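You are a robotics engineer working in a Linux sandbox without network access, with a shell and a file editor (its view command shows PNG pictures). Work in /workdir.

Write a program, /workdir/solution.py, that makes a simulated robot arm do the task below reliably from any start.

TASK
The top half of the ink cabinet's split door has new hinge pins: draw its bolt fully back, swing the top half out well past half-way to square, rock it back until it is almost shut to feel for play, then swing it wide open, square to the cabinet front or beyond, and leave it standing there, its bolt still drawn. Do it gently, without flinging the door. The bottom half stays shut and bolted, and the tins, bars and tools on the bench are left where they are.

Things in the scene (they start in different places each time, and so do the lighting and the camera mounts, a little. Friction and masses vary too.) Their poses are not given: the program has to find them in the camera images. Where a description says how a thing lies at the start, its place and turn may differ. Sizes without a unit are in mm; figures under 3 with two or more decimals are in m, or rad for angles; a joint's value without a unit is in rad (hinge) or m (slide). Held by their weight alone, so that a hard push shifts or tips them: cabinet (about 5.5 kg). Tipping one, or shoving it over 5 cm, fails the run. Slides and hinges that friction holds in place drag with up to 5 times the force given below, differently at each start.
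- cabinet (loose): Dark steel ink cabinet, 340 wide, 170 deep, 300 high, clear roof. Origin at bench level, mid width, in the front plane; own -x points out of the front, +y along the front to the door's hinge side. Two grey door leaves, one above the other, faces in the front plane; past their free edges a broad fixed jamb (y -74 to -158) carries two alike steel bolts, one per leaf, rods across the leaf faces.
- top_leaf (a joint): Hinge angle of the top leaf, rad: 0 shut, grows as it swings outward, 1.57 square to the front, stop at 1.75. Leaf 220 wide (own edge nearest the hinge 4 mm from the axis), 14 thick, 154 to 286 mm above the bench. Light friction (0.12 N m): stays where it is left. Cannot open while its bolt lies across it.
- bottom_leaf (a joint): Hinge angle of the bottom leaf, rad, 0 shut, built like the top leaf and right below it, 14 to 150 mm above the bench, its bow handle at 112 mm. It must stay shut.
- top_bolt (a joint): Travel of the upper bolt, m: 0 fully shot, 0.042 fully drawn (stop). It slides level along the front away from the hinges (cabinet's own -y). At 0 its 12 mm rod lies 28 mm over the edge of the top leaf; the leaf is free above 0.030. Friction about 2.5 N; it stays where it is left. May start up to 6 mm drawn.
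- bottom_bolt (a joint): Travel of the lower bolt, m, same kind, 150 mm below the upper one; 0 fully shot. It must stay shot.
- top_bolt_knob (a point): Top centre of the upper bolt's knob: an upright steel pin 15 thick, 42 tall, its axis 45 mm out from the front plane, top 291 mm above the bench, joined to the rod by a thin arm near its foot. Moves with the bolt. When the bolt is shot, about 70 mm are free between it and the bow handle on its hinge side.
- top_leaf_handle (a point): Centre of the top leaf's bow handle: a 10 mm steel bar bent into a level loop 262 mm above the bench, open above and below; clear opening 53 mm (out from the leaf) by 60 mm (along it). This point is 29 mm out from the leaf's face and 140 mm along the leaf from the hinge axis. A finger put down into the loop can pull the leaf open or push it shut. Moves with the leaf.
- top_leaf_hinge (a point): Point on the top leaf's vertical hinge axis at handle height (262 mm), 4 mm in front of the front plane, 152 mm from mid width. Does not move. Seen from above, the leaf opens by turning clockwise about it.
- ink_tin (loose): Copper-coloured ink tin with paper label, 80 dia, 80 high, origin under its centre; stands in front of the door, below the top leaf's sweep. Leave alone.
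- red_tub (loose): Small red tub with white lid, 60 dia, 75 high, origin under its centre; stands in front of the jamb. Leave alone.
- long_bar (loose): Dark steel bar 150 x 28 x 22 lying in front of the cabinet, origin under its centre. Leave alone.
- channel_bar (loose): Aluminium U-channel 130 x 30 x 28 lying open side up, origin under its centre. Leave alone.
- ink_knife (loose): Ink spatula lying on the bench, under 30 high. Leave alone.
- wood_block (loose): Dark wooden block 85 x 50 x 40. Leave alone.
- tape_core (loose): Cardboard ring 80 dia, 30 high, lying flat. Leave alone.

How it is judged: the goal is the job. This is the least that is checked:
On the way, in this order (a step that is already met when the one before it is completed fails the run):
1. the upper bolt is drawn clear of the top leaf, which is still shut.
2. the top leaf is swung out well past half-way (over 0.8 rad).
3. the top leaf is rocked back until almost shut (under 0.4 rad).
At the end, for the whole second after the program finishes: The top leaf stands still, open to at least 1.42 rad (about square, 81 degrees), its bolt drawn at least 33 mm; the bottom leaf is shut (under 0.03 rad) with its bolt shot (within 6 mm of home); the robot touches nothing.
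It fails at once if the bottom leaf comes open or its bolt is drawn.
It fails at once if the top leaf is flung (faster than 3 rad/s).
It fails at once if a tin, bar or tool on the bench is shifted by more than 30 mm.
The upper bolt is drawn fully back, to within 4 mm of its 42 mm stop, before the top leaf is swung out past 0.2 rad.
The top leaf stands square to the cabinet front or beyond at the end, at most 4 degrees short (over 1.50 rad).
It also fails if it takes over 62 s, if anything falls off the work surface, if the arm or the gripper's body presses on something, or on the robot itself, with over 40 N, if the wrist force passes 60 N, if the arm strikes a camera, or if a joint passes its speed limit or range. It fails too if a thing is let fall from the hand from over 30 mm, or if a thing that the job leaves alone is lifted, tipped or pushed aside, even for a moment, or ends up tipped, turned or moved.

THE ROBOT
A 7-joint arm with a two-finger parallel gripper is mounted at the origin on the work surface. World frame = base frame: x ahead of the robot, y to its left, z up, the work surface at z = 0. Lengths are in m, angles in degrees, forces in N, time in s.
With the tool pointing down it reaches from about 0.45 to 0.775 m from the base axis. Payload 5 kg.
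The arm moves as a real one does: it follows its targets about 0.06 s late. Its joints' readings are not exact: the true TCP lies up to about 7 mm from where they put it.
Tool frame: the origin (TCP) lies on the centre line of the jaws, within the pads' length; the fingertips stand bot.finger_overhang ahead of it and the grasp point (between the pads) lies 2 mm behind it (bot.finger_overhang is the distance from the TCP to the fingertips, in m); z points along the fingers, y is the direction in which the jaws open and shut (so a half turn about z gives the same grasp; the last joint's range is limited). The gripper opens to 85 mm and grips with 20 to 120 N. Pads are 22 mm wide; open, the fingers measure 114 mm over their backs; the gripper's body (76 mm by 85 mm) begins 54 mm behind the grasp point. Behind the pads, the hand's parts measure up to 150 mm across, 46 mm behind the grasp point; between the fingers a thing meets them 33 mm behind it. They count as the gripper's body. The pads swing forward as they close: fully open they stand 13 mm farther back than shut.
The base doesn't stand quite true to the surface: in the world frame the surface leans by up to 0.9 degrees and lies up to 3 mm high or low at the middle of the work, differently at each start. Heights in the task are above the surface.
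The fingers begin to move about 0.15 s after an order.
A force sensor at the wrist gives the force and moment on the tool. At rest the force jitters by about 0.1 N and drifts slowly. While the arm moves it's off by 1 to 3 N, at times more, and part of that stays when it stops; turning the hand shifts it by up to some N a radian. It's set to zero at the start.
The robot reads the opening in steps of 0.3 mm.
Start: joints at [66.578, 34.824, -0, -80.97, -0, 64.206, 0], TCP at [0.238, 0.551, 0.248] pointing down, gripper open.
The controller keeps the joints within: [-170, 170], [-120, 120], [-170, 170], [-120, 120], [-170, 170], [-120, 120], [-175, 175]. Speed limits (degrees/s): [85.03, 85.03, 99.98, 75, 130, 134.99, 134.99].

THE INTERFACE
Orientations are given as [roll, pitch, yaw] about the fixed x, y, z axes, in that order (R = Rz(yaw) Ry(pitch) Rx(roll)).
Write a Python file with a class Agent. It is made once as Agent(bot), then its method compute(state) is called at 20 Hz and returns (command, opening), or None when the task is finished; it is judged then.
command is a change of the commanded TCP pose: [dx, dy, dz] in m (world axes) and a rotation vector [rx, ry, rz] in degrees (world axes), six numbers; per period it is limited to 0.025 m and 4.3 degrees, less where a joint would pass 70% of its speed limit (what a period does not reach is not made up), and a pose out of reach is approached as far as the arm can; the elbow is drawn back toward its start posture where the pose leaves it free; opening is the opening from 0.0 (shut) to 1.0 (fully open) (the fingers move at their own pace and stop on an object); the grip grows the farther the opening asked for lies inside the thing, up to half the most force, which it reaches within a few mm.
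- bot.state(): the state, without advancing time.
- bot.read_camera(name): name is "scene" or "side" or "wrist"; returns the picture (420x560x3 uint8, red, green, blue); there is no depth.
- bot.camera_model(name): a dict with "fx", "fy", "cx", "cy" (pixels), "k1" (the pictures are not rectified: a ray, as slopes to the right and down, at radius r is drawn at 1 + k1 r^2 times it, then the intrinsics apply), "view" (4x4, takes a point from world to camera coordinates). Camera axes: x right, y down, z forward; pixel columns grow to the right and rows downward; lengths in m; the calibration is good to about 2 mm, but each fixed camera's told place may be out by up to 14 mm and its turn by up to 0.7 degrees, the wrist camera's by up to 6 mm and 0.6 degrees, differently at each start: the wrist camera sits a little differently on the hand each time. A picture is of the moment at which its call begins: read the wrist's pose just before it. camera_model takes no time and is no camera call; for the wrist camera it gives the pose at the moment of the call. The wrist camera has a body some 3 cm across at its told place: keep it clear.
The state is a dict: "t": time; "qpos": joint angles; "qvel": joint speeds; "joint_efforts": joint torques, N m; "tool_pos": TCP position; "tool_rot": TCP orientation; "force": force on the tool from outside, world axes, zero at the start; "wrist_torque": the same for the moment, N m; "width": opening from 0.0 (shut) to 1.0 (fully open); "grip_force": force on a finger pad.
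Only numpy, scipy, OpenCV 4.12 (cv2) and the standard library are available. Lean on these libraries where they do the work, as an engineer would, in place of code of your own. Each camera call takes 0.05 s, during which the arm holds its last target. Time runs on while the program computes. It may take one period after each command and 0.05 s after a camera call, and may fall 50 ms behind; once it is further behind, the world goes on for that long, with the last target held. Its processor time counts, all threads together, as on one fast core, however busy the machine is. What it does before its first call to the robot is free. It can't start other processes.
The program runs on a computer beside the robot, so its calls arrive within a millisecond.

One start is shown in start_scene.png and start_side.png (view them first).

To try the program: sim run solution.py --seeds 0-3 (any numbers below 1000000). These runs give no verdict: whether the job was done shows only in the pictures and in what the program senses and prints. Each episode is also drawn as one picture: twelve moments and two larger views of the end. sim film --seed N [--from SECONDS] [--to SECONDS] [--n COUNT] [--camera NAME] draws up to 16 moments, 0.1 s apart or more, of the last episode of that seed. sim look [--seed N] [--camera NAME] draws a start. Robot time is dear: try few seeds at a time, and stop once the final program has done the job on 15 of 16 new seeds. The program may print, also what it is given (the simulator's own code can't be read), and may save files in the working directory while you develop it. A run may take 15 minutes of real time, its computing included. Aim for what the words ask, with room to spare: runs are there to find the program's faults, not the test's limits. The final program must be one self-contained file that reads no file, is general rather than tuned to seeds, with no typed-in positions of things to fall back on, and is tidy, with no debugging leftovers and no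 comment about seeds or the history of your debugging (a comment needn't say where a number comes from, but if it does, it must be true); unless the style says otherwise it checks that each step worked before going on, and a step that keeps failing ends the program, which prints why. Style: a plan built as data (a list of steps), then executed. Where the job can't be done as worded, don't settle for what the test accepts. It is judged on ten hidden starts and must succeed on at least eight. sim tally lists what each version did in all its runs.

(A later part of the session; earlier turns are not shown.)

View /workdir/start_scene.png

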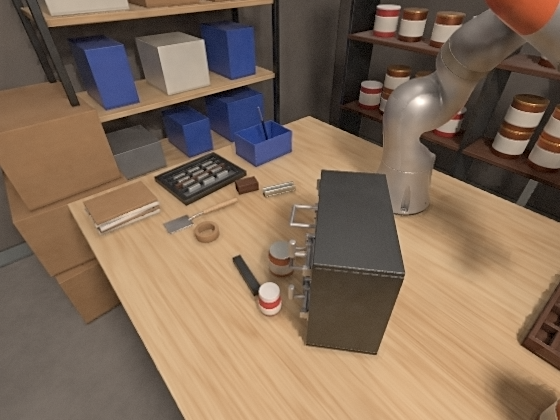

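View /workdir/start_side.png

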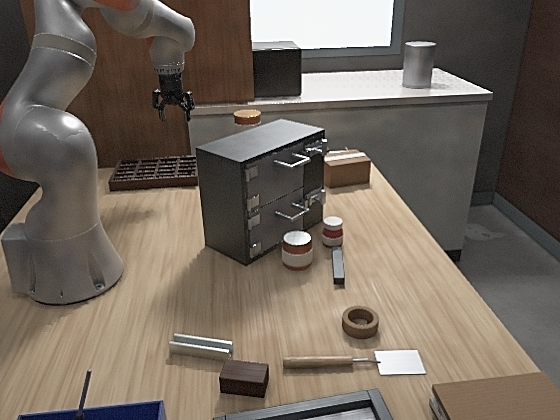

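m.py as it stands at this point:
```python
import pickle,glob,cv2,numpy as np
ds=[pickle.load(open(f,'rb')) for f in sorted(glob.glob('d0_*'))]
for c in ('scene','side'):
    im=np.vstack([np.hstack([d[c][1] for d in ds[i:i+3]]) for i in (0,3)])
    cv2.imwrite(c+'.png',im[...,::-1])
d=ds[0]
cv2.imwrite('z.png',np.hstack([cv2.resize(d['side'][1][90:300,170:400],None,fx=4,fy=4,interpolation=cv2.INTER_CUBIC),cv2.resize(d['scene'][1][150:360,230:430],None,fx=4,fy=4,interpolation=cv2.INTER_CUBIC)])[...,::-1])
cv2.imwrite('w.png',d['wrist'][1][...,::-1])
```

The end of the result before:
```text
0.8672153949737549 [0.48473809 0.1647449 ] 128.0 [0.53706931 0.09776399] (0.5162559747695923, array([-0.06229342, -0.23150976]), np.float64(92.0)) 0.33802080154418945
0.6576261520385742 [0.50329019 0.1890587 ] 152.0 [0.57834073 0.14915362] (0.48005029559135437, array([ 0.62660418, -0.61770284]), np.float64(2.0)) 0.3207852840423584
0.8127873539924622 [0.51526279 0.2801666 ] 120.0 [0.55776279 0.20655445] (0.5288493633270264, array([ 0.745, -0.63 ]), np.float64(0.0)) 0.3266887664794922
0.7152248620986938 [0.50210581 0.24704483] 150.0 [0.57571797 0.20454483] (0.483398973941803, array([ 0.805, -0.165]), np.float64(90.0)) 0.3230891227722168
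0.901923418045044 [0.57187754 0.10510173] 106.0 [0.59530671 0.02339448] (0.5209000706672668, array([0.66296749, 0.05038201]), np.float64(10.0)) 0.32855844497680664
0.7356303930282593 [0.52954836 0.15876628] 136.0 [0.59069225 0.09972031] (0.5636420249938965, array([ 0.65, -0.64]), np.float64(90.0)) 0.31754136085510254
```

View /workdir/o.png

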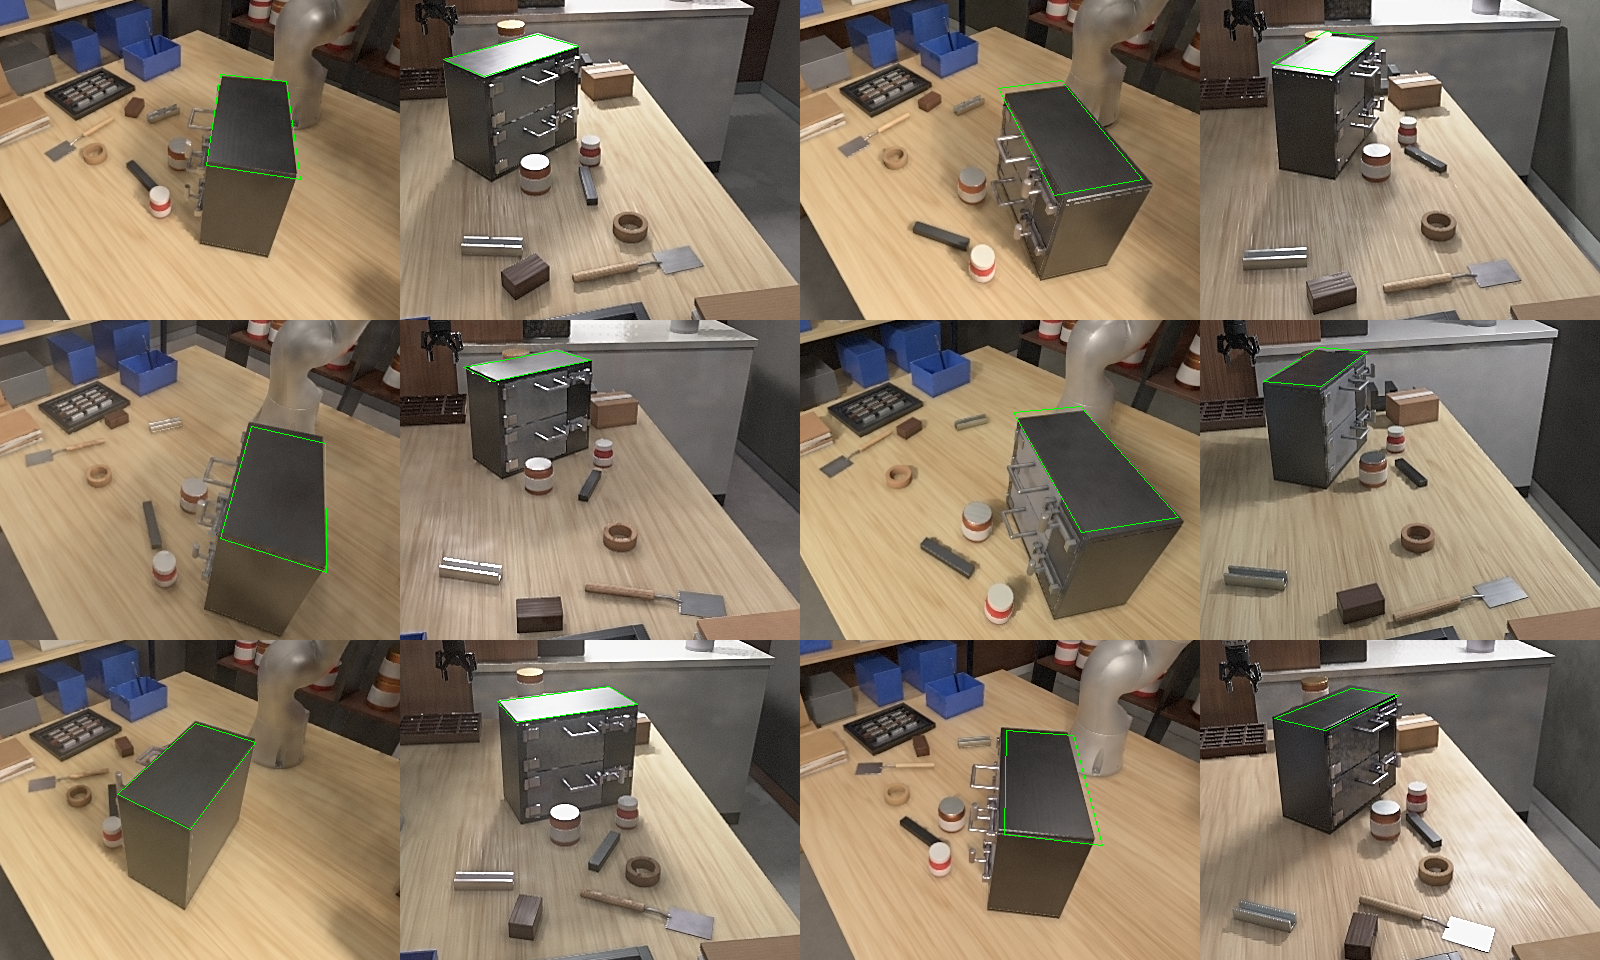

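```bash
cd /workdir; cat vis.py > p1.py; cat >> p1.py <<'E'
import pickle,time
cv2.setNumThreads(1)
class Agent:
    def __init__(s,bot):
        s.bot=bot; s.g=s.run(); s.open=1.
    def compute(s,st):
        s.st=st
        c=next(s.g,None)
        return None if c is None else (c,s.open)
    def move(s,p,yaw):
        p0=s.st['tool_pos']; dy=yaw-s.yaw; s.yaw=yaw
        T=max(np.linalg.norm(p-p0)/.22,abs(dy)/50,.5); n=int(T*20)
        u=(1-np.cos(np.linspace(0,np.pi,n+1)))/2
        for d in np.diff(u): yield [*(p-p0)*d,0,0,dy*d]
        for i in range(6):
            yield [0]*6
        print(round(s.st['t'],2),(s.st['tool_pos']-p).round(4),s.st['tool_rot'].round(2),round(yaw,2),s.st['qpos'].round(0),s.st['force'].round(1))
    def run(s):
        b=s.bot; s.yaw=s.st['tool_rot'][2]
        d={c:(b.camera_model(c),b.read_camera(c)) for c in('scene','side')}
        _,p,yaw=coarse([d['scene'],d['side']])[0]
        R=rz(np.radians(yaw)); o=np.array([*p,0])-R[:,0]*D/2
        d['o']=o;d['yaw']=yaw;d['w']=[]
        yield [0]*6
        yield from s.move(np.array([*s.st['tool_pos'][:2],.42]),s.yaw)
        for P,y,op in (((.06,0,.5),0,1),((.0,0,.5),-90,1),((0,0,.5),-180,1),((-.045,-.105,.36),-180,.6),((-.029,.012,.36),-180,0)):
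            s.open=op
            yield from s.move(o+R@P,yaw+y)
            d['w'].append((b.camera_model('wrist'),b.read_camera('wrist'),b.state()))
        pickle.dump(d,open('d1_%d.pkl'%time.time_ns(),'wb'))
E
sim run p1.py --seeds 6-9; cat > m.py <<'E'
import pickle,glob,cv2,numpy as np
ds=[pickle.load(open(f,'rb')) for f in sorted(glob.glob('d1_*'))]
cv2.imwrite('o.png',np.vstack([np.hstack([d['w'][i][1] for i in (0,1,2)]) for d in ds])[...,::-1])
cv2.imwrite('w.png',np.vstack([np.hstack([d['w'][i][1] for i in (3,4)]) for d in ds])[...,::-1])
E
python3 m.py
```

View /workdir/o.png

View /workdir/w.png

```text
seed 6: ran (11.31 s, 0.36 s of it while the program computed)
  peaks (forces smoothed over 0.04 s; joint_speed as a share of its limit): {'wrist_N': 3.99, 'joint_speed': 0.7}
  printed:
    1.56 [ 0. -0.  0.] [180.     0.    66.58] 66.58 [ 67.  29.  -0. -65.  -0.  86.   0.] [-0.3  0.1  0.1]
    3.66 [-0.0124  0.0183 -0.0048] [-180.     -0.    152.43] 158.0 [  30.   15.    2.  -73.   -1.   92. -120.] [-1.5 -0.7  0.1]
    5.81 [ 0.  0. -0.] [-180.     -0.     62.43] 68.0 [ 30.  22.  -9. -64.   3.  95. -40.] [-0.3 -0.4  0.1]
    7.96 [-0. -0.  0.] [-180.     -0.    -27.57] -22.0 [ 33.  22. -14. -64.   5.  95.  49.] [ 0.5 -1.2  0.2]
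    9.11 [ 0.  0. -0.] [-180.     -0.    -27.57] -22.0 [ 32.  39.  -8. -58.   5.  84.  53.] [ 0.3 -1.3  0.1]
    9.96 [0.0069 0.0116 0.0002] [ 1.800e+02 -1.000e-02 -2.757e+01] -22.0 [ 27.  26.  -7. -77.   3.  76.  48.] [-0.  -1.3 -0.2]
seed 7: ran (11.46 s, 0.31 s of it while the program computed)
  peaks (forces smoothed over 0.04 s; joint_speed as a share of its limit): {'wrist_N': 3.39, 'joint_speed': 0.7}
  printed:
    1.51 [-0.  0.  0.] [-180.      0.     66.58] 66.58 [ 67.  29.  -0. -65.   0.  86.   0.] [-0.3  0.2  0.1]
    3.81 [ 0. -0. -0.] [-180.    0.  112.] 112.0 [ 24.  26.  -2. -58.   1.  96. -90.] [-0.8  0.2  0. ]
    5.96 [-0.  0.  0.] [-180.    0.   22.] 22.0 [ 24.  26. -12. -57.   5.  97.  -8.] [ 0.2 -0.4  0.2]
    8.11 [-0.  0.  0.] [180.   0. -68.] -68.0 [ 26.  27. -15. -57.   7.  97.  81.] [-0.7 -0.8 -0.1]
    9.26 [ 0. -0. -0.] [180.   0. -68.] -68.0 [ 18.  44.  -9. -49.   6.  87.  79.] [-0.9 -0.8 -0.1]
    10.11 [0.0329 0.0083 0.0004] [-1.800e+02 -1.000e-02 -6.801e+01] -68.0 [ 19.  31.  -8. -70.   4.  79.  79.] [-0.5 -0.8  0.1]
seed 8: ran (11.36 s, 0.36 s of it while the program computed)
  peaks (forces smoothed over 0.04 s; joint_speed as a share of its limit): {'wrist_N': 4.11, 'joint_speed': 0.7}
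  printed:
    1.56 [ 0. -0.  0.] [-180.      0.     66.58] 66.58 [ 67.  29.  -0. -65.   0.  86.  -0.] [-0.   0.1 -0.2]
    3.71 [-0.015   0.0232 -0.0054] [-180.      0.    151.77] 158.0 [  27.   15.    1.  -74.   -0.   92. -124.] [2.  0.6 0. ]
    5.86 [ 0. -0. -0.] [-180.      0.     61.77] 68.0 [ 26.  22. -10. -64.   4.  95. -44.] [ 0.1  0.4 -0.3]
    8.01 [-0. -0.  0.] [-180.      0.    -28.23] -22.0 [ 29.  22. -14. -64.   5.  95.  45.] [-0.2  2.4  0. ]
    9.16 [ 0.  0. -0.] [180.     0.   -28.23] -22.0 [ 28.  39.  -8. -58.   5.  83.  50.] [ 0.1  2.3 -0.1]
    10.01 [0.0049 0.0082 0.0001] [180.    -0.   -28.23] -22.0 [ 23.  26.  -7. -77.   3.  76.  44.] [ 0.   2.6 -0.1]
seed 9: ran (12.55 s, 0.35 s of it while the program computed)
  peaks (forces smoothed over 0.04 s; joint_speed as a share of its limit): {'wrist_N': 3.91, 'joint_speed': 0.7}
  printed:
    1.55 [-0.  0. -0.] [-180.      0.     66.58] 66.58 [ 67.  29.   0. -65.   0.  86.  -0.] [-0.2 -0.2 -0.5]
    4.9 [ 0. -0. -0.] [180.   0. 116.] 116.0 [   3.   16.  -13.  -71.    4.   93. -125.] [-0.2  0.4 -0.2]
    7.05 [-0.  0.  0.] [-180.    0.   26.] 26.0 [ -1.  21. -16. -65.   6.  95. -42.] [-0.5 -0.6 -0.2]
    9.2 [-0. -0. -0.] [180.   0. -64.] -64.0 [ -1.  22. -17. -65.   6.  95.  48.] [-1.2 -0.3 -0.4]
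    10.35 [ 0.  0. -0.] [180.   0. -64.] -64.0 [ -4.  39. -10. -58.   6.  84.  51.] [-1.5 -0.6 -0.1]
    11.2 [0.0163 0.0051 0.0002] [ 1.800e+02 -1.000e-02 -6.401e+01] -64.0 [ -8.  26.  -9. -78.   4.  76.  47.] [-1.1 -0.6 -0.3]
seed 6 drawn, picture: /workdir/pics/film_10_6.png
seed 7 drawn, picture: /workdir/pics/film_10_7.png
seed 8 drawn, picture: /workdir/pics/film_10_8.png
seed 9 drawn, picture: /workdir/pics/film_10_9.png
4 run
```

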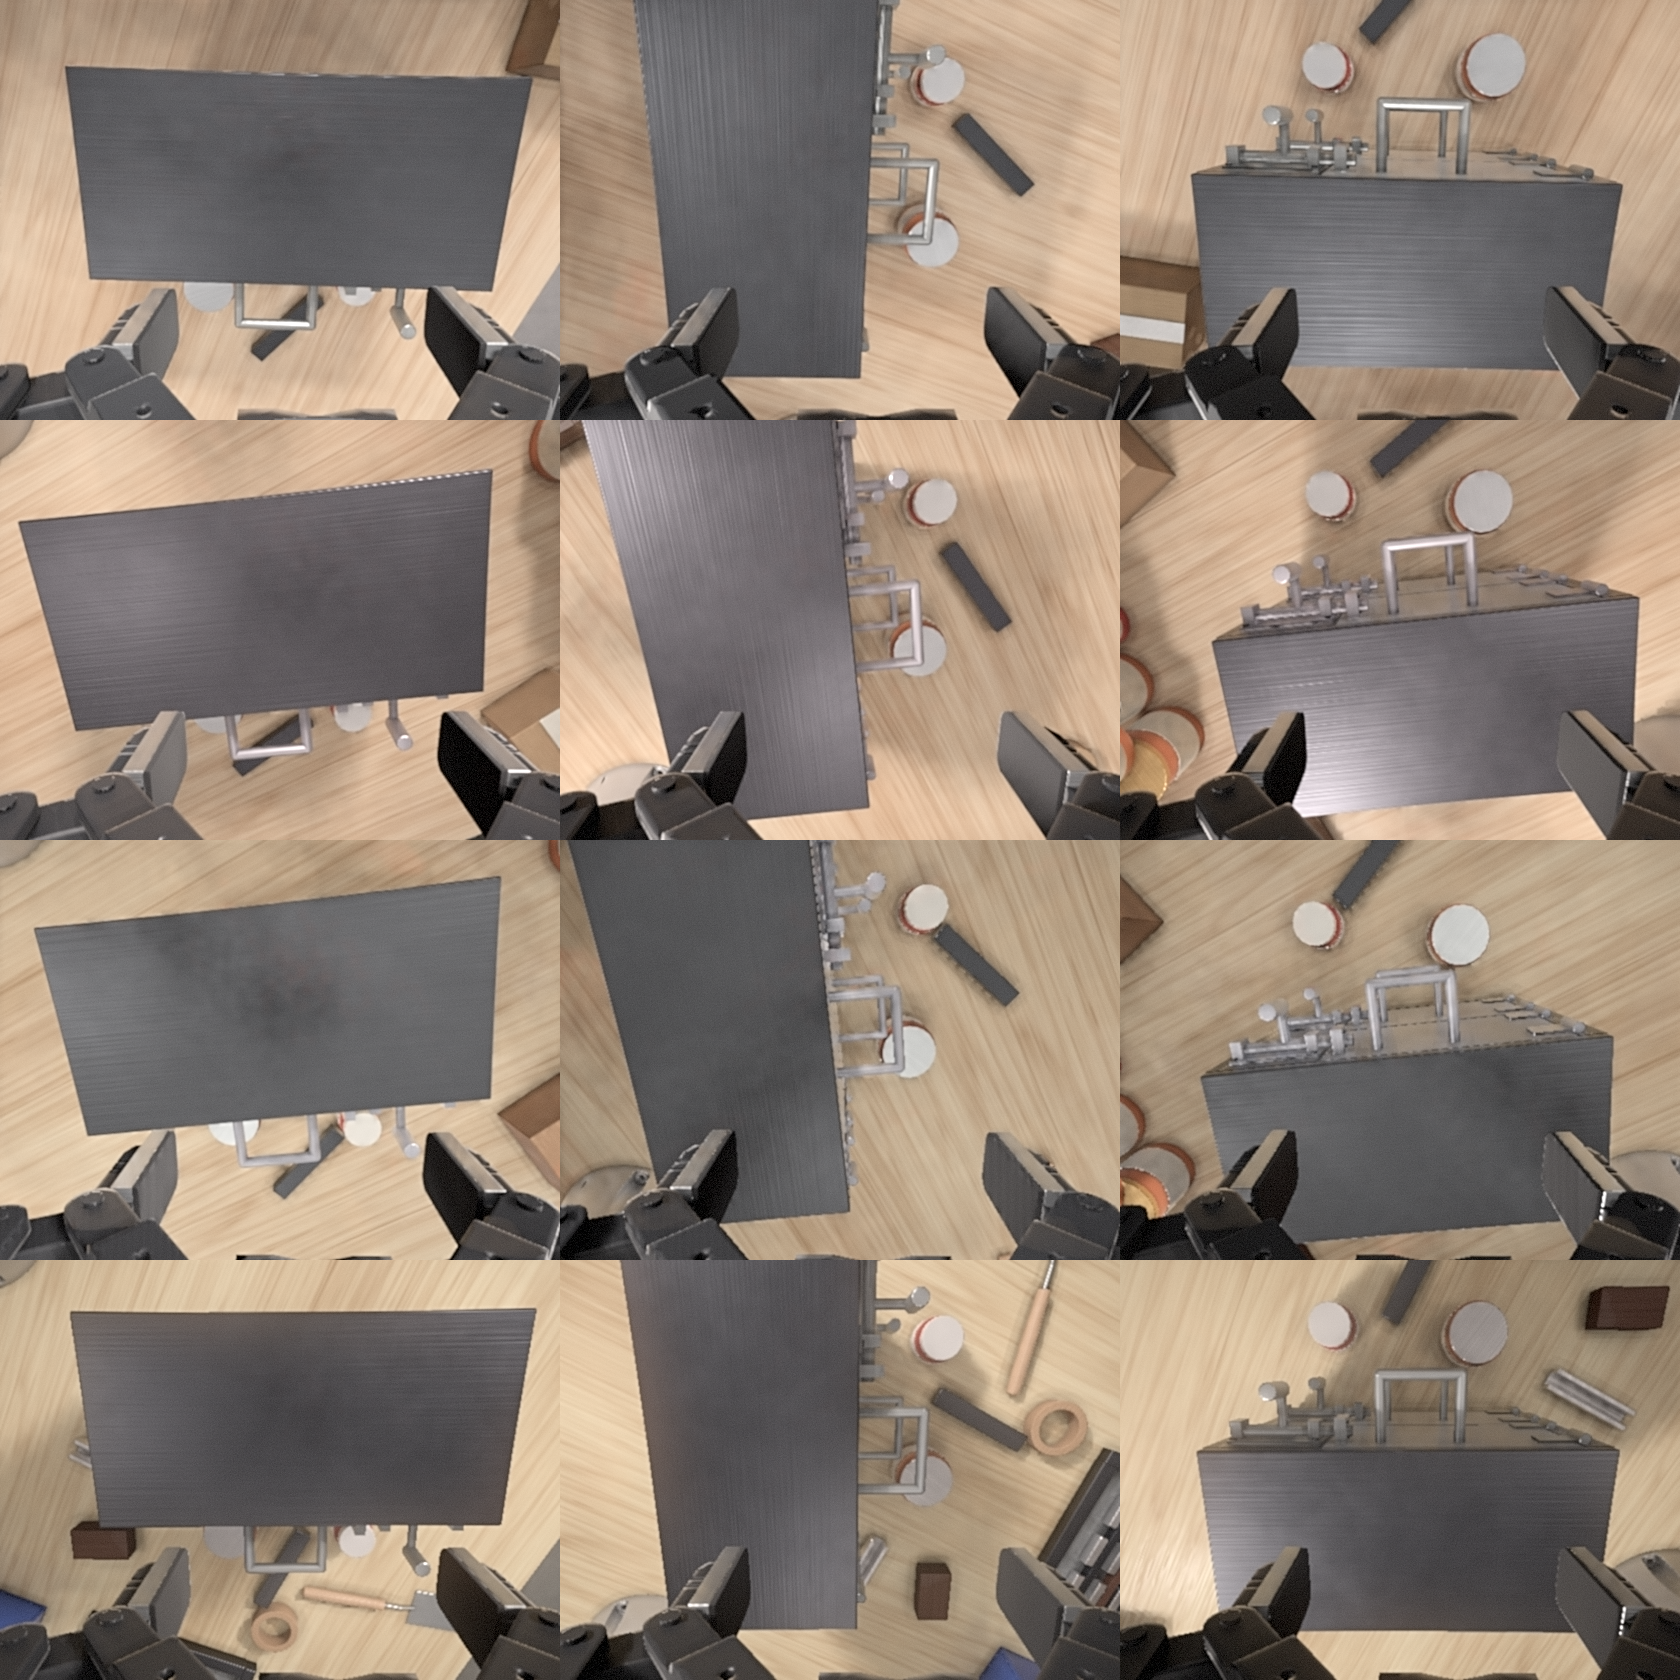

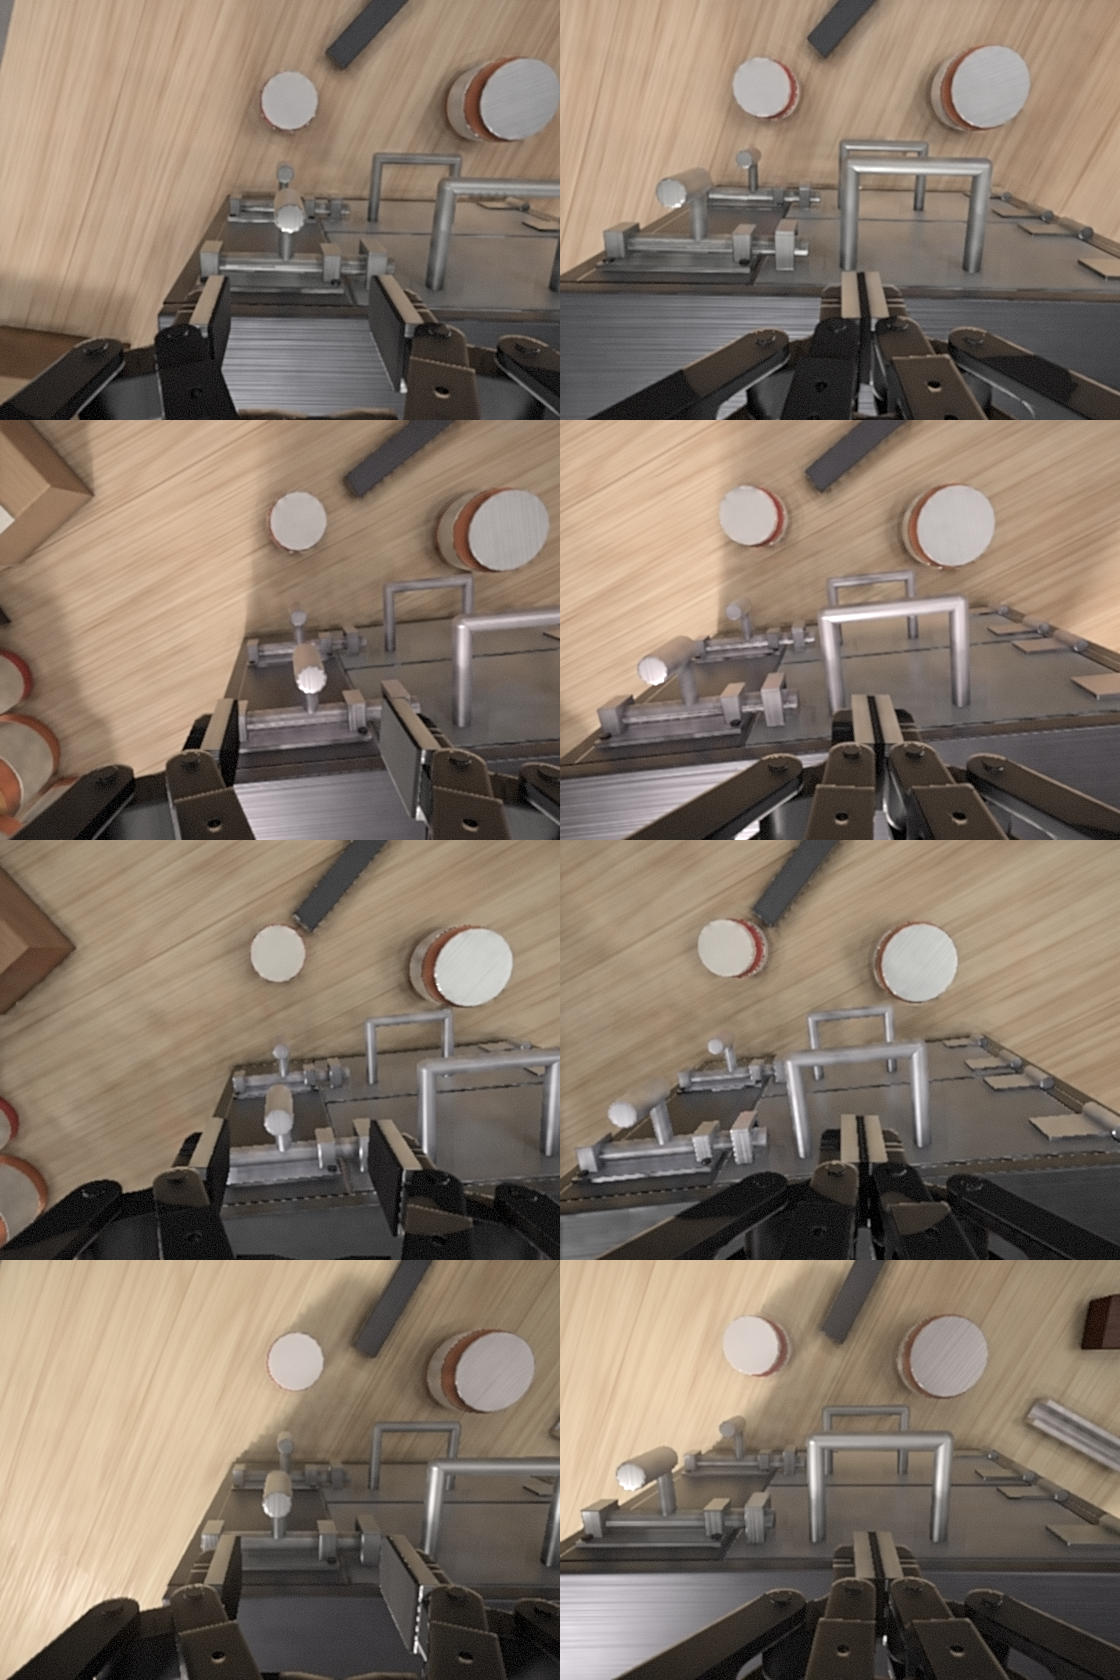

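```bash
cd /workdir; cat > vis2.py <<'E'
from dataclasses import dataclass
import cv2
import numpy as np
from scipy.ndimage import map_coordinates
from scipy.optimize import least_squares
from scipy.spatial.transform import Rotation

cv2.setNumThreads(1)

# Cabinet geometry in its own frame (m): x into the front, y toward the hinges, z up.
WIDTH, DEPTH, HEIGHT = 0.340, 0.170, 0.300
ROOF_CENTRE = np.array([DEPTH / 2, 0.0, HEIGHT])
HINGE = np.array([-0.004, 0.152, 0.0])
LEAF_LENGTH, LEAF_THICK, LEAF_TOP = 0.224, 0.014, 0.286
LOOP_ALONG, LOOP_OUT, LOOP_Z = 0.140, 0.029, 0.262
LOOP_WIDE, LOOP_DEEP, LOOP_BAR = 0.060, 0.053, 0.010
KNOB_OUT, KNOB_TOP, KNOB_THICK, KNOB_SHOT_Y = 0.045, 0.291, 0.015, -0.105
BOLT_TRAVEL = 0.042


# ---------------------------------------------------------------- geometry

def pose(position=(0, 0, 0), rotvec=(0, 0, 0)):
    matrix = np.eye(4)
    matrix[:3, :3] = Rotation.from_rotvec(rotvec).as_matrix()
    matrix[:3, 3] = position
    return matrix


def apply(matrix, points):
    return np.asarray(points) @ matrix[:3, :3].T + matrix[:3, 3]


def yaw_of(matrix):
    return np.arctan2(matrix[1, 0], matrix[0, 0])


def leaf_point(angle, along, out, z):
    """Cabinet-frame place of a point `along` the top leaf and `out` from its face."""
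    return apply(pose(HINGE, (0, 0, -angle)), [-out - HINGE[0], -along, z])


def knob_point(travel, z=KNOB_TOP):
    return np.array([-KNOB_OUT, KNOB_SHOT_Y - travel, z])


def sample_lines(lines, count):
    """Points spread over straight lines, with the line's direction at each."""
    share = np.linspace(0.06, 0.94, count)[:, None]
    points = [a + share * (b - a) for a, b in lines]
    directions = [np.tile((b - a) / np.linalg.norm(b - a), (count, 1)) for a, b in lines]
    return np.vstack(points), np.vstack(directions)


def handle_outline(angle):
    """Inner and outer edges of the bow handle at a leaf angle."""
    lines = []
    for grow in (0.0, LOOP_BAR):
        near, far = LOOP_ALONG - LOOP_WIDE / 2 - grow, LOOP_ALONG + LOOP_WIDE / 2 + grow
        root, bar = LOOP_OUT / 2, LOOP_OUT + LOOP_DEEP / 2 + grow
        corners = [leaf_point(angle, along, out, LOOP_Z)
                   for along, out in ((near, root), (near, bar), (far, bar), (far, root))]
        lines += zip(corners, corners[1:])
    return sample_lines(lines, 14)


def knob_outline(travel):
    """Rim of the knob's top at a bolt travel."""
    turn = np.linspace(0, 2 * np.pi, 32, endpoint=False)
    radial = np.column_stack([np.cos(turn), np.sin(turn), 0 * turn])
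    return knob_point(travel) + radial * KNOB_THICK / 2, np.cross([0, 0, 1], radial)


# ------------------------------------------------------------------ vision

class Shot:
    """A picture with the camera model that belongs to it."""

    def __init__(self, model, picture):
        self.model = model
        self.view = np.asarray(model["view"])
        smooth = cv2.GaussianBlur(picture.astype(np.float32), (0, 0), 0.7)
        log = np.log(smooth + 12)
        self.grey = smooth.mean(axis=2)
        # Log brightness and warmth: their steps hardly depend on the lighting.
        self.tones = np.dstack([log.mean(axis=2), 2 * (log[..., 0] - log[..., 2])])

    def project(self, points, frame=np.eye(4), mount=np.eye(4)):
        """Pixels of points given in `frame`; `mount` corrects the camera's told pose."""
        seen = apply(mount @ self.view @ frame, points)
        ray = seen[..., :2] / np.maximum(seen[..., 2:], 1e-3)
        m = self.model
        ray = ray * (1 + m["k1"] * np.minimum((ray ** 2).sum(-1, keepdims=True), 2.0))
        return ray * [m["fx"], m["fy"]] + [m["cx"], m["cy"]]

    def project_outline(self, outline, frame, mount):
        """Pixels of an outline and its unit normals in the picture."""
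        points, directions = outline
        pixels = self.project(points, frame, mount)
        along = self.project(points + 1e-3 * directions, frame, mount) - pixels
        along /= np.linalg.norm(along, axis=-1, keepdims=True) + 1e-9
        return pixels, along[..., ::-1] * [1, -1]

    def contains(self, pixels, margin=0):
        size = np.array(self.grey.shape[::-1])
        return ((pixels >= margin) & (pixels < size - 1 - margin)).all(axis=-1)


def lookup(image, pixels):
    return map_coordinates(image, [pixels[..., 1], pixels[..., 0]], order=1, mode="nearest")


def edge_maps(tones):
    """How surely each pixel lies on an edge across x and on one across y, 0 to 1."""
    gx, gy = ((cv2.Sobel(tones, -1, *order, scale=1 / 8) ** 2) for order in ((1, 0), (0, 1)))
    gx, gy = gx[..., 0] + gx[..., 1], gy[..., 0] + gy[..., 1]
    total = gx + gy + 0.03 ** 2
    return (gx - 2 * gy).clip(0) / total, (gy - 2 * gx).clip(0) / total


def search_roof(shots, centre, radius, yaws, slack):
    """Best (score, cabinet pose) for the roof's rectangle in pictures warped to roof height.

    `slack` is how far the cameras may disagree. The door may be on either long side.
    """
    cell = 0.005
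    half = round((radius + WIDTH / 2 + 0.02) / cell)
    axis = np.arange(-half, half + 1) * cell
    x, y = np.meshgrid(axis, axis)
    plane = np.dstack([x + centre[0], y + centre[1], np.full_like(x, HEIGHT)])
    tops = []
    for shot in shots:
        pixels = shot.project(plane)
        top = cv2.remap(shot.tones, pixels.astype(np.float32), None, cv2.INTER_LINEAR)
        top[~shot.contains(pixels)] = np.nan
        tops.append(top)
    deep, wide = round(DEPTH / 2 / cell), round(WIDTH / 2 / cell)
    spread = np.ones((2 * round(slack / cell) + 1,) * 2)
    allowed = (np.hypot(x, y) <= radius).astype(np.uint8)
    found = []
    for yaw in yaws:
        turn = cv2.getRotationMatrix2D((half, half), np.degrees(yaw), 1)
        total = 0
        for top in tops:
            turned = cv2.warpAffine(top, turn, x.shape, borderValue=(np.nan,) * 2)
            ex, ey = map(np.nan_to_num, edge_maps(turned))
            ex = cv2.dilate(cv2.blur(ex, (1, 2 * wide + 1)), np.ones((1, 3)))
            ey = cv2.dilate(cv2.blur(ey, (2 * deep + 1, 1)), np.ones((3, 1)))
            sides = (np.roll(ex, deep, 1) + np.roll(ex, -deep, 1)
                     + np.roll(ey, wide, 0) + np.roll(ey, -wide, 0)) / 4
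            total = total + cv2.GaussianBlur(cv2.dilate(sides, spread), (0, 0), 1.0) / len(tops)
        _, score, _, (i, j) = cv2.minMaxLoc(total, allowed)
        offset = np.array([axis[i], axis[j], 0]) - [DEPTH / 2, 0, 0]
        found.append((score, pose([*centre[:2], 0], (0, 0, yaw)) @ pose(offset)))
    return max(found, key=lambda entry: entry[0])


def roof_edge_points(shot, cabinet, mount, reach):
    """Roof outline points, the nearest strong edge to each within `reach` pixels, and normals."""
    corners = ROOF_CENTRE + np.array([[-1, -1, 0], [1, -1, 0], [1, 1, 0], [-1, 1, 0]]) * [
        DEPTH / 2, WIDTH / 2, 0]
    eye = np.linalg.inv(mount @ shot.view @ cabinet)[:3, 3]
    # An edge stands clean against the bench only if the wall below it is hidden.
    lines = [(a, b) for a, b in zip(corners, np.roll(corners, -1, axis=0))
             if np.cross(b - a, eye - a)[2] > 0]
    outline = sample_lines(lines, 30)
    pixels, normals = shot.project_outline(outline, cabinet, mount)
    offsets = np.arange(-reach, reach + 0.1, 0.25)
    probes = pixels[:, None] + offsets[:, None] * normals[:, None]
    step = np.abs(lookup(shot.grey, probes + 0.5 * normals[:, None])
                  - lookup(shot.grey, probes - 0.5 * normals[:, None]))
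    edges = probes[np.arange(len(pixels)), step.argmax(axis=1)]
    keep = shot.contains(pixels, reach + 1) & (step.max(axis=1) > 4)
    return outline[0][keep], edges[keep], normals[keep]


def fit_roof(shots, cabinet):
    """Fit the cabinet's pose and the wrist camera's mounting error to the roof's edges.

    Returns both, and the number of edge points per picture that agree with the fit.
    """
    spread = np.array([0.05, 0.05, 0.005, 0.01, 0.01, 0.2] + [0.003] * 3 + [0.006] * 3)

    def unpack(values):
        return cabinet @ pose(values[:3], values[3:6]), pose(values[6:9], values[9:])

    def misses(values, matches):
        frame, mount = unpack(values)
        return [((shot.project(points, frame, mount) - edges) * normals).sum(axis=1)
                for shot, (points, edges, normals) in zip(shots, matches)]

    def residuals(values, matches, scale):
        miss = np.concatenate(misses(values, matches))
        robust = np.sign(miss) * scale * np.sqrt(np.log1p((miss / scale) ** 2))
        return np.concatenate([robust, values / spread])

    values = np.zeros(12)
    for reach in (24, 8, 3):
        matches = [roof_edge_points(shot, *unpack(values), reach) for shot in shots]
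        values = least_squares(residuals, values, x_scale=spread, ftol=1e-4, max_nfev=20,
                               args=(matches, reach / 4)).x
    return *unpack(values), [int((np.abs(miss) < 1).sum()) for miss in misses(values, matches)]


def match_outline(shot, cabinet, mount, outline_at, values, slack):
    """Find the joint value whose outline lies best on the picture's edges.

    The outline may also slide by up to `slack` along the cabinet's x axis.
    Returns (score from 0 to 1, value, slide).
    """
    points, directions = map(np.array, zip(*map(outline_at, values)))
    slides = np.arange(-slack, slack + 1e-4, 0.0005)
    points = points + slides[:, None, None, None] * np.array([1, 0, 0])
    pixels, normals = shot.project_outline((points, directions), cabinet, mount)
    across, total = 0, 0.03 ** 2
    for tone in cv2.split(shot.tones):
        gx, gy = (lookup(cv2.Sobel(tone, -1, *order, scale=1 / 8), pixels)
                  for order in ((1, 0), (0, 1)))
        across = across + (gx * normals[..., 0] + gy * normals[..., 1]) ** 2
        total = total + gx ** 2 + gy ** 2
    scores = ((across / total) ** 2 * shot.contains(pixels)).mean(axis=-1)
    i, j = np.unravel_index(scores.argmax(), scores.shape)
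    return scores[i, j], values[j], slides[i]
E
cat > t2.py <<'E'
from vis2 import *
import pickle,glob,time
np.set_printoptions(precision=2,suppress=True)
for f in sorted(glob.glob('d[01]_*')):
    d=pickle.load(open(f,'rb')); t=time.time()
    s,c=search_roof([Shot(*d['scene']),Shot(*d['side'])],(.55,0),.42,np.radians(np.arange(0,180,2.)),.015)
    print(round(s,2),c[:3,3]*1e3,np.degrees(yaw_of(c)),time.time()-t)
out=[]
for f in sorted(glob.glob('d1_*')):
    d=pickle.load(open(f,'rb')); 
    s,c=search_roof([Shot(*d['scene']),Shot(*d['side'])],(.55,0),.42,np.radians(np.arange(0,180,2.)),.015)
    sh=[Shot(*w[:2]) for w in d['w']];t=time.time()
    s,c=search_roof(sh[:1],apply(c,ROOF_CENTRE),.08,yaw_of(c)+np.radians(np.arange(-15,15.1,1)),0)
    print(round(s,2),c[:3,3]*1e3,np.degrees(yaw_of(c)),time.time()-t)
    c,m,n=fit_roof(sh[:3],c)
    print(' fit',c[:3,3]*1e3,Rotation.from_matrix(c[:3,:3]).as_euler('xyz',True),m[:3,3]*1e3,Rotation.from_matrix(m[:3,:3]).as_rotvec(True),n,time.time()-t)
    flip=c@pose((DEPTH,0,0),(0,0,np.pi))
    for i,s in enumerate(sh):
        t=time.time()
        print('  ',i,np.array(match_outline(s,c,m,knob_outline,np.arange(-.01,.052,.0005),.004))*[1,1e3,1e3],np.array(match_outline(s,c,m,handle_outline,np.arange(-.06,.3,.005),0))*[1,1e3,1e3],np.array(match_outline(s,flip,m,handle_outline,np.arange(-.06,.06,.005),0))[0].round(2),round(time.time()-t,2))
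    row=[]
    for i in (0,3,4):
        im=cv2.resize(d['w'][i][1],None,fx=2,fy=2,interpolation=cv2.INTER_CUBIC)
        for o in (handle_outline(0),knob_outline(0)):
            for p in sh[i].project(o[0],c,m): cv2.circle(im,tuple((p*2+.5).round().astype(int)),1,(0,255,0),-1)
        row.append(im[420:820,380:900] if i==0 else im[250:650,450:1000] if i==3 else im[250:650,100:900])
    out.append(np.hstack(row))
cv2.imwrite('o.png',np.vstack(out)[...,::-1])
E
python3 t2.py
```

View /workdir/o.png

```text
0.86 [537.07  97.76   0.  ] 128.0 0.24391508102416992
0.76 [575.99 144.74   0.  ] 152.0 0.2471306324005127
0.83 [557.44 205.11   0.  ] 122.0 0.25400328636169434
0.75 [575.72 204.54   0.  ] 150.0 0.26058077812194824
0.9 [590.5   22.02   0.  ] 106.0 0.29127049446105957
0.77 [587.1  103.19   0.  ] 136.0 0.294161319732666
0.86 [561.47 171.81   0.  ] 112.0 0.29103636741638184
0.74 [507.15 227.63   0.  ] 158.0 0.2803981304168701
0.76 [521.85 183.94   0.  ] 158.0 0.29341745376586914
0.78 [ 537.72 -111.69    0.  ] 116.00000000000001 0.30289196968078613
0.87 [567.26 152.59   0.  ] 111.00000000000001 0.013341665267944336
 fit [565.8  160.39   3.84] [ -0.69  -0.72 110.69] [-1.93  0.88 -1.19] [-0.37  0.05  0.27] [109, 67, 64] 0.05488467216491699
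   0 [ 0.77  3.   -1.  ] [ 0.76 -0.    0.  ] 0.02 0.04
   1 [ 0.68  2.5  -0.5 ] [  0.66 -10.     0.  ] 0.04 0.04
   2 [ 0.74  3.   -0.5 ] [  0.78 -15.     0.  ] 0.05 0.04
   3 [0.68 3.   0.5 ] [  0.37 -20.     0.  ] 0.0 0.04
   4 [0.78 4.   0.  ] [  0.61 -20.     0.  ] 0.0 0.04
0.86 [498.77 220.23   0.  ] 158.0 0.012848854064941406
 fit [495.98 225.25   5.6 ] [ -0.2   -0.68 158.84] [ 1.6   0.52 -1.94] [-0.33 -0.17  0.35] [110, 61, 63] 0.04575324058532715
   0 [ 0.77  3.   -0.5 ] [ 0.77 -0.    0.  ] 0.02 0.04
   1 [ 0.8  2.5 -1. ] [ 0.66 -5.    0.  ] 0.01 0.04
   2 [0.78 3.   0.  ] [  0.77 -20.     0.  ] 0.0 0.04
   3 [0.84 2.   1.5 ] [ 0.28 25.    0.  ] 0.0 0.04
   4 [0.81 3.5  1.  ] [ 0.53 40.    0.  ] 0.0 0.04
0.88 [507.06 200.7    0.  ] 158.0 0.013163328170776367
 fit [505.94 203.06   0.  ] [ -0.02  -0.47 158.41] [-2.38  0.97  0.28] [-0.31  0.1   0.86] [120, 53, 61] 0.04970502853393555
   0 [ 0.73  3.5  -1.5 ] [0.75 5.   0.  ] 0.01 0.04
   1 [ 0.67  3.5  -1.  ] [  0.68 -10.     0.  ] 0.04 0.04
   2 [0.84 3.5  0.  ] [  0.62 -15.     0.  ] 0.08 0.04
   3 [0.78 3.   2.  ] [ 0.43 20.    0.  ] 0.0 0.04
   4 [0.87 4.5  1.  ] [  0.6 -25.    0. ] 0.0 0.04
0.84 [ 546.71 -107.3     0.  ] 116.00000000000001 0.013477802276611328
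 fit [ 542.47 -111.96    0.71] [  0.34  -0.29 116.42] [ 1.05 -0.24 -0.33] [0.02 0.17 0.23] [114, 66, 75] 0.050008296966552734
   0 [ 0.77  7.   -0.5 ] [ 0.77 -0.    0.  ] 0.01 0.04
   1 [ 0.71  6.5  -1.  ] [  0.7 -10.    0. ] 0.01 0.04
   2 [0.7 7.  1. ] [  0.64 -10.     0.  ] 0.03 0.04
   3 [0.74 6.5  3.  ] [ 0.41 10.    0.  ] 0.0 0.04
   4 [0.73 7.5  2.  ] [ 0.57 25.    0.  ] 0.0 0.04
```

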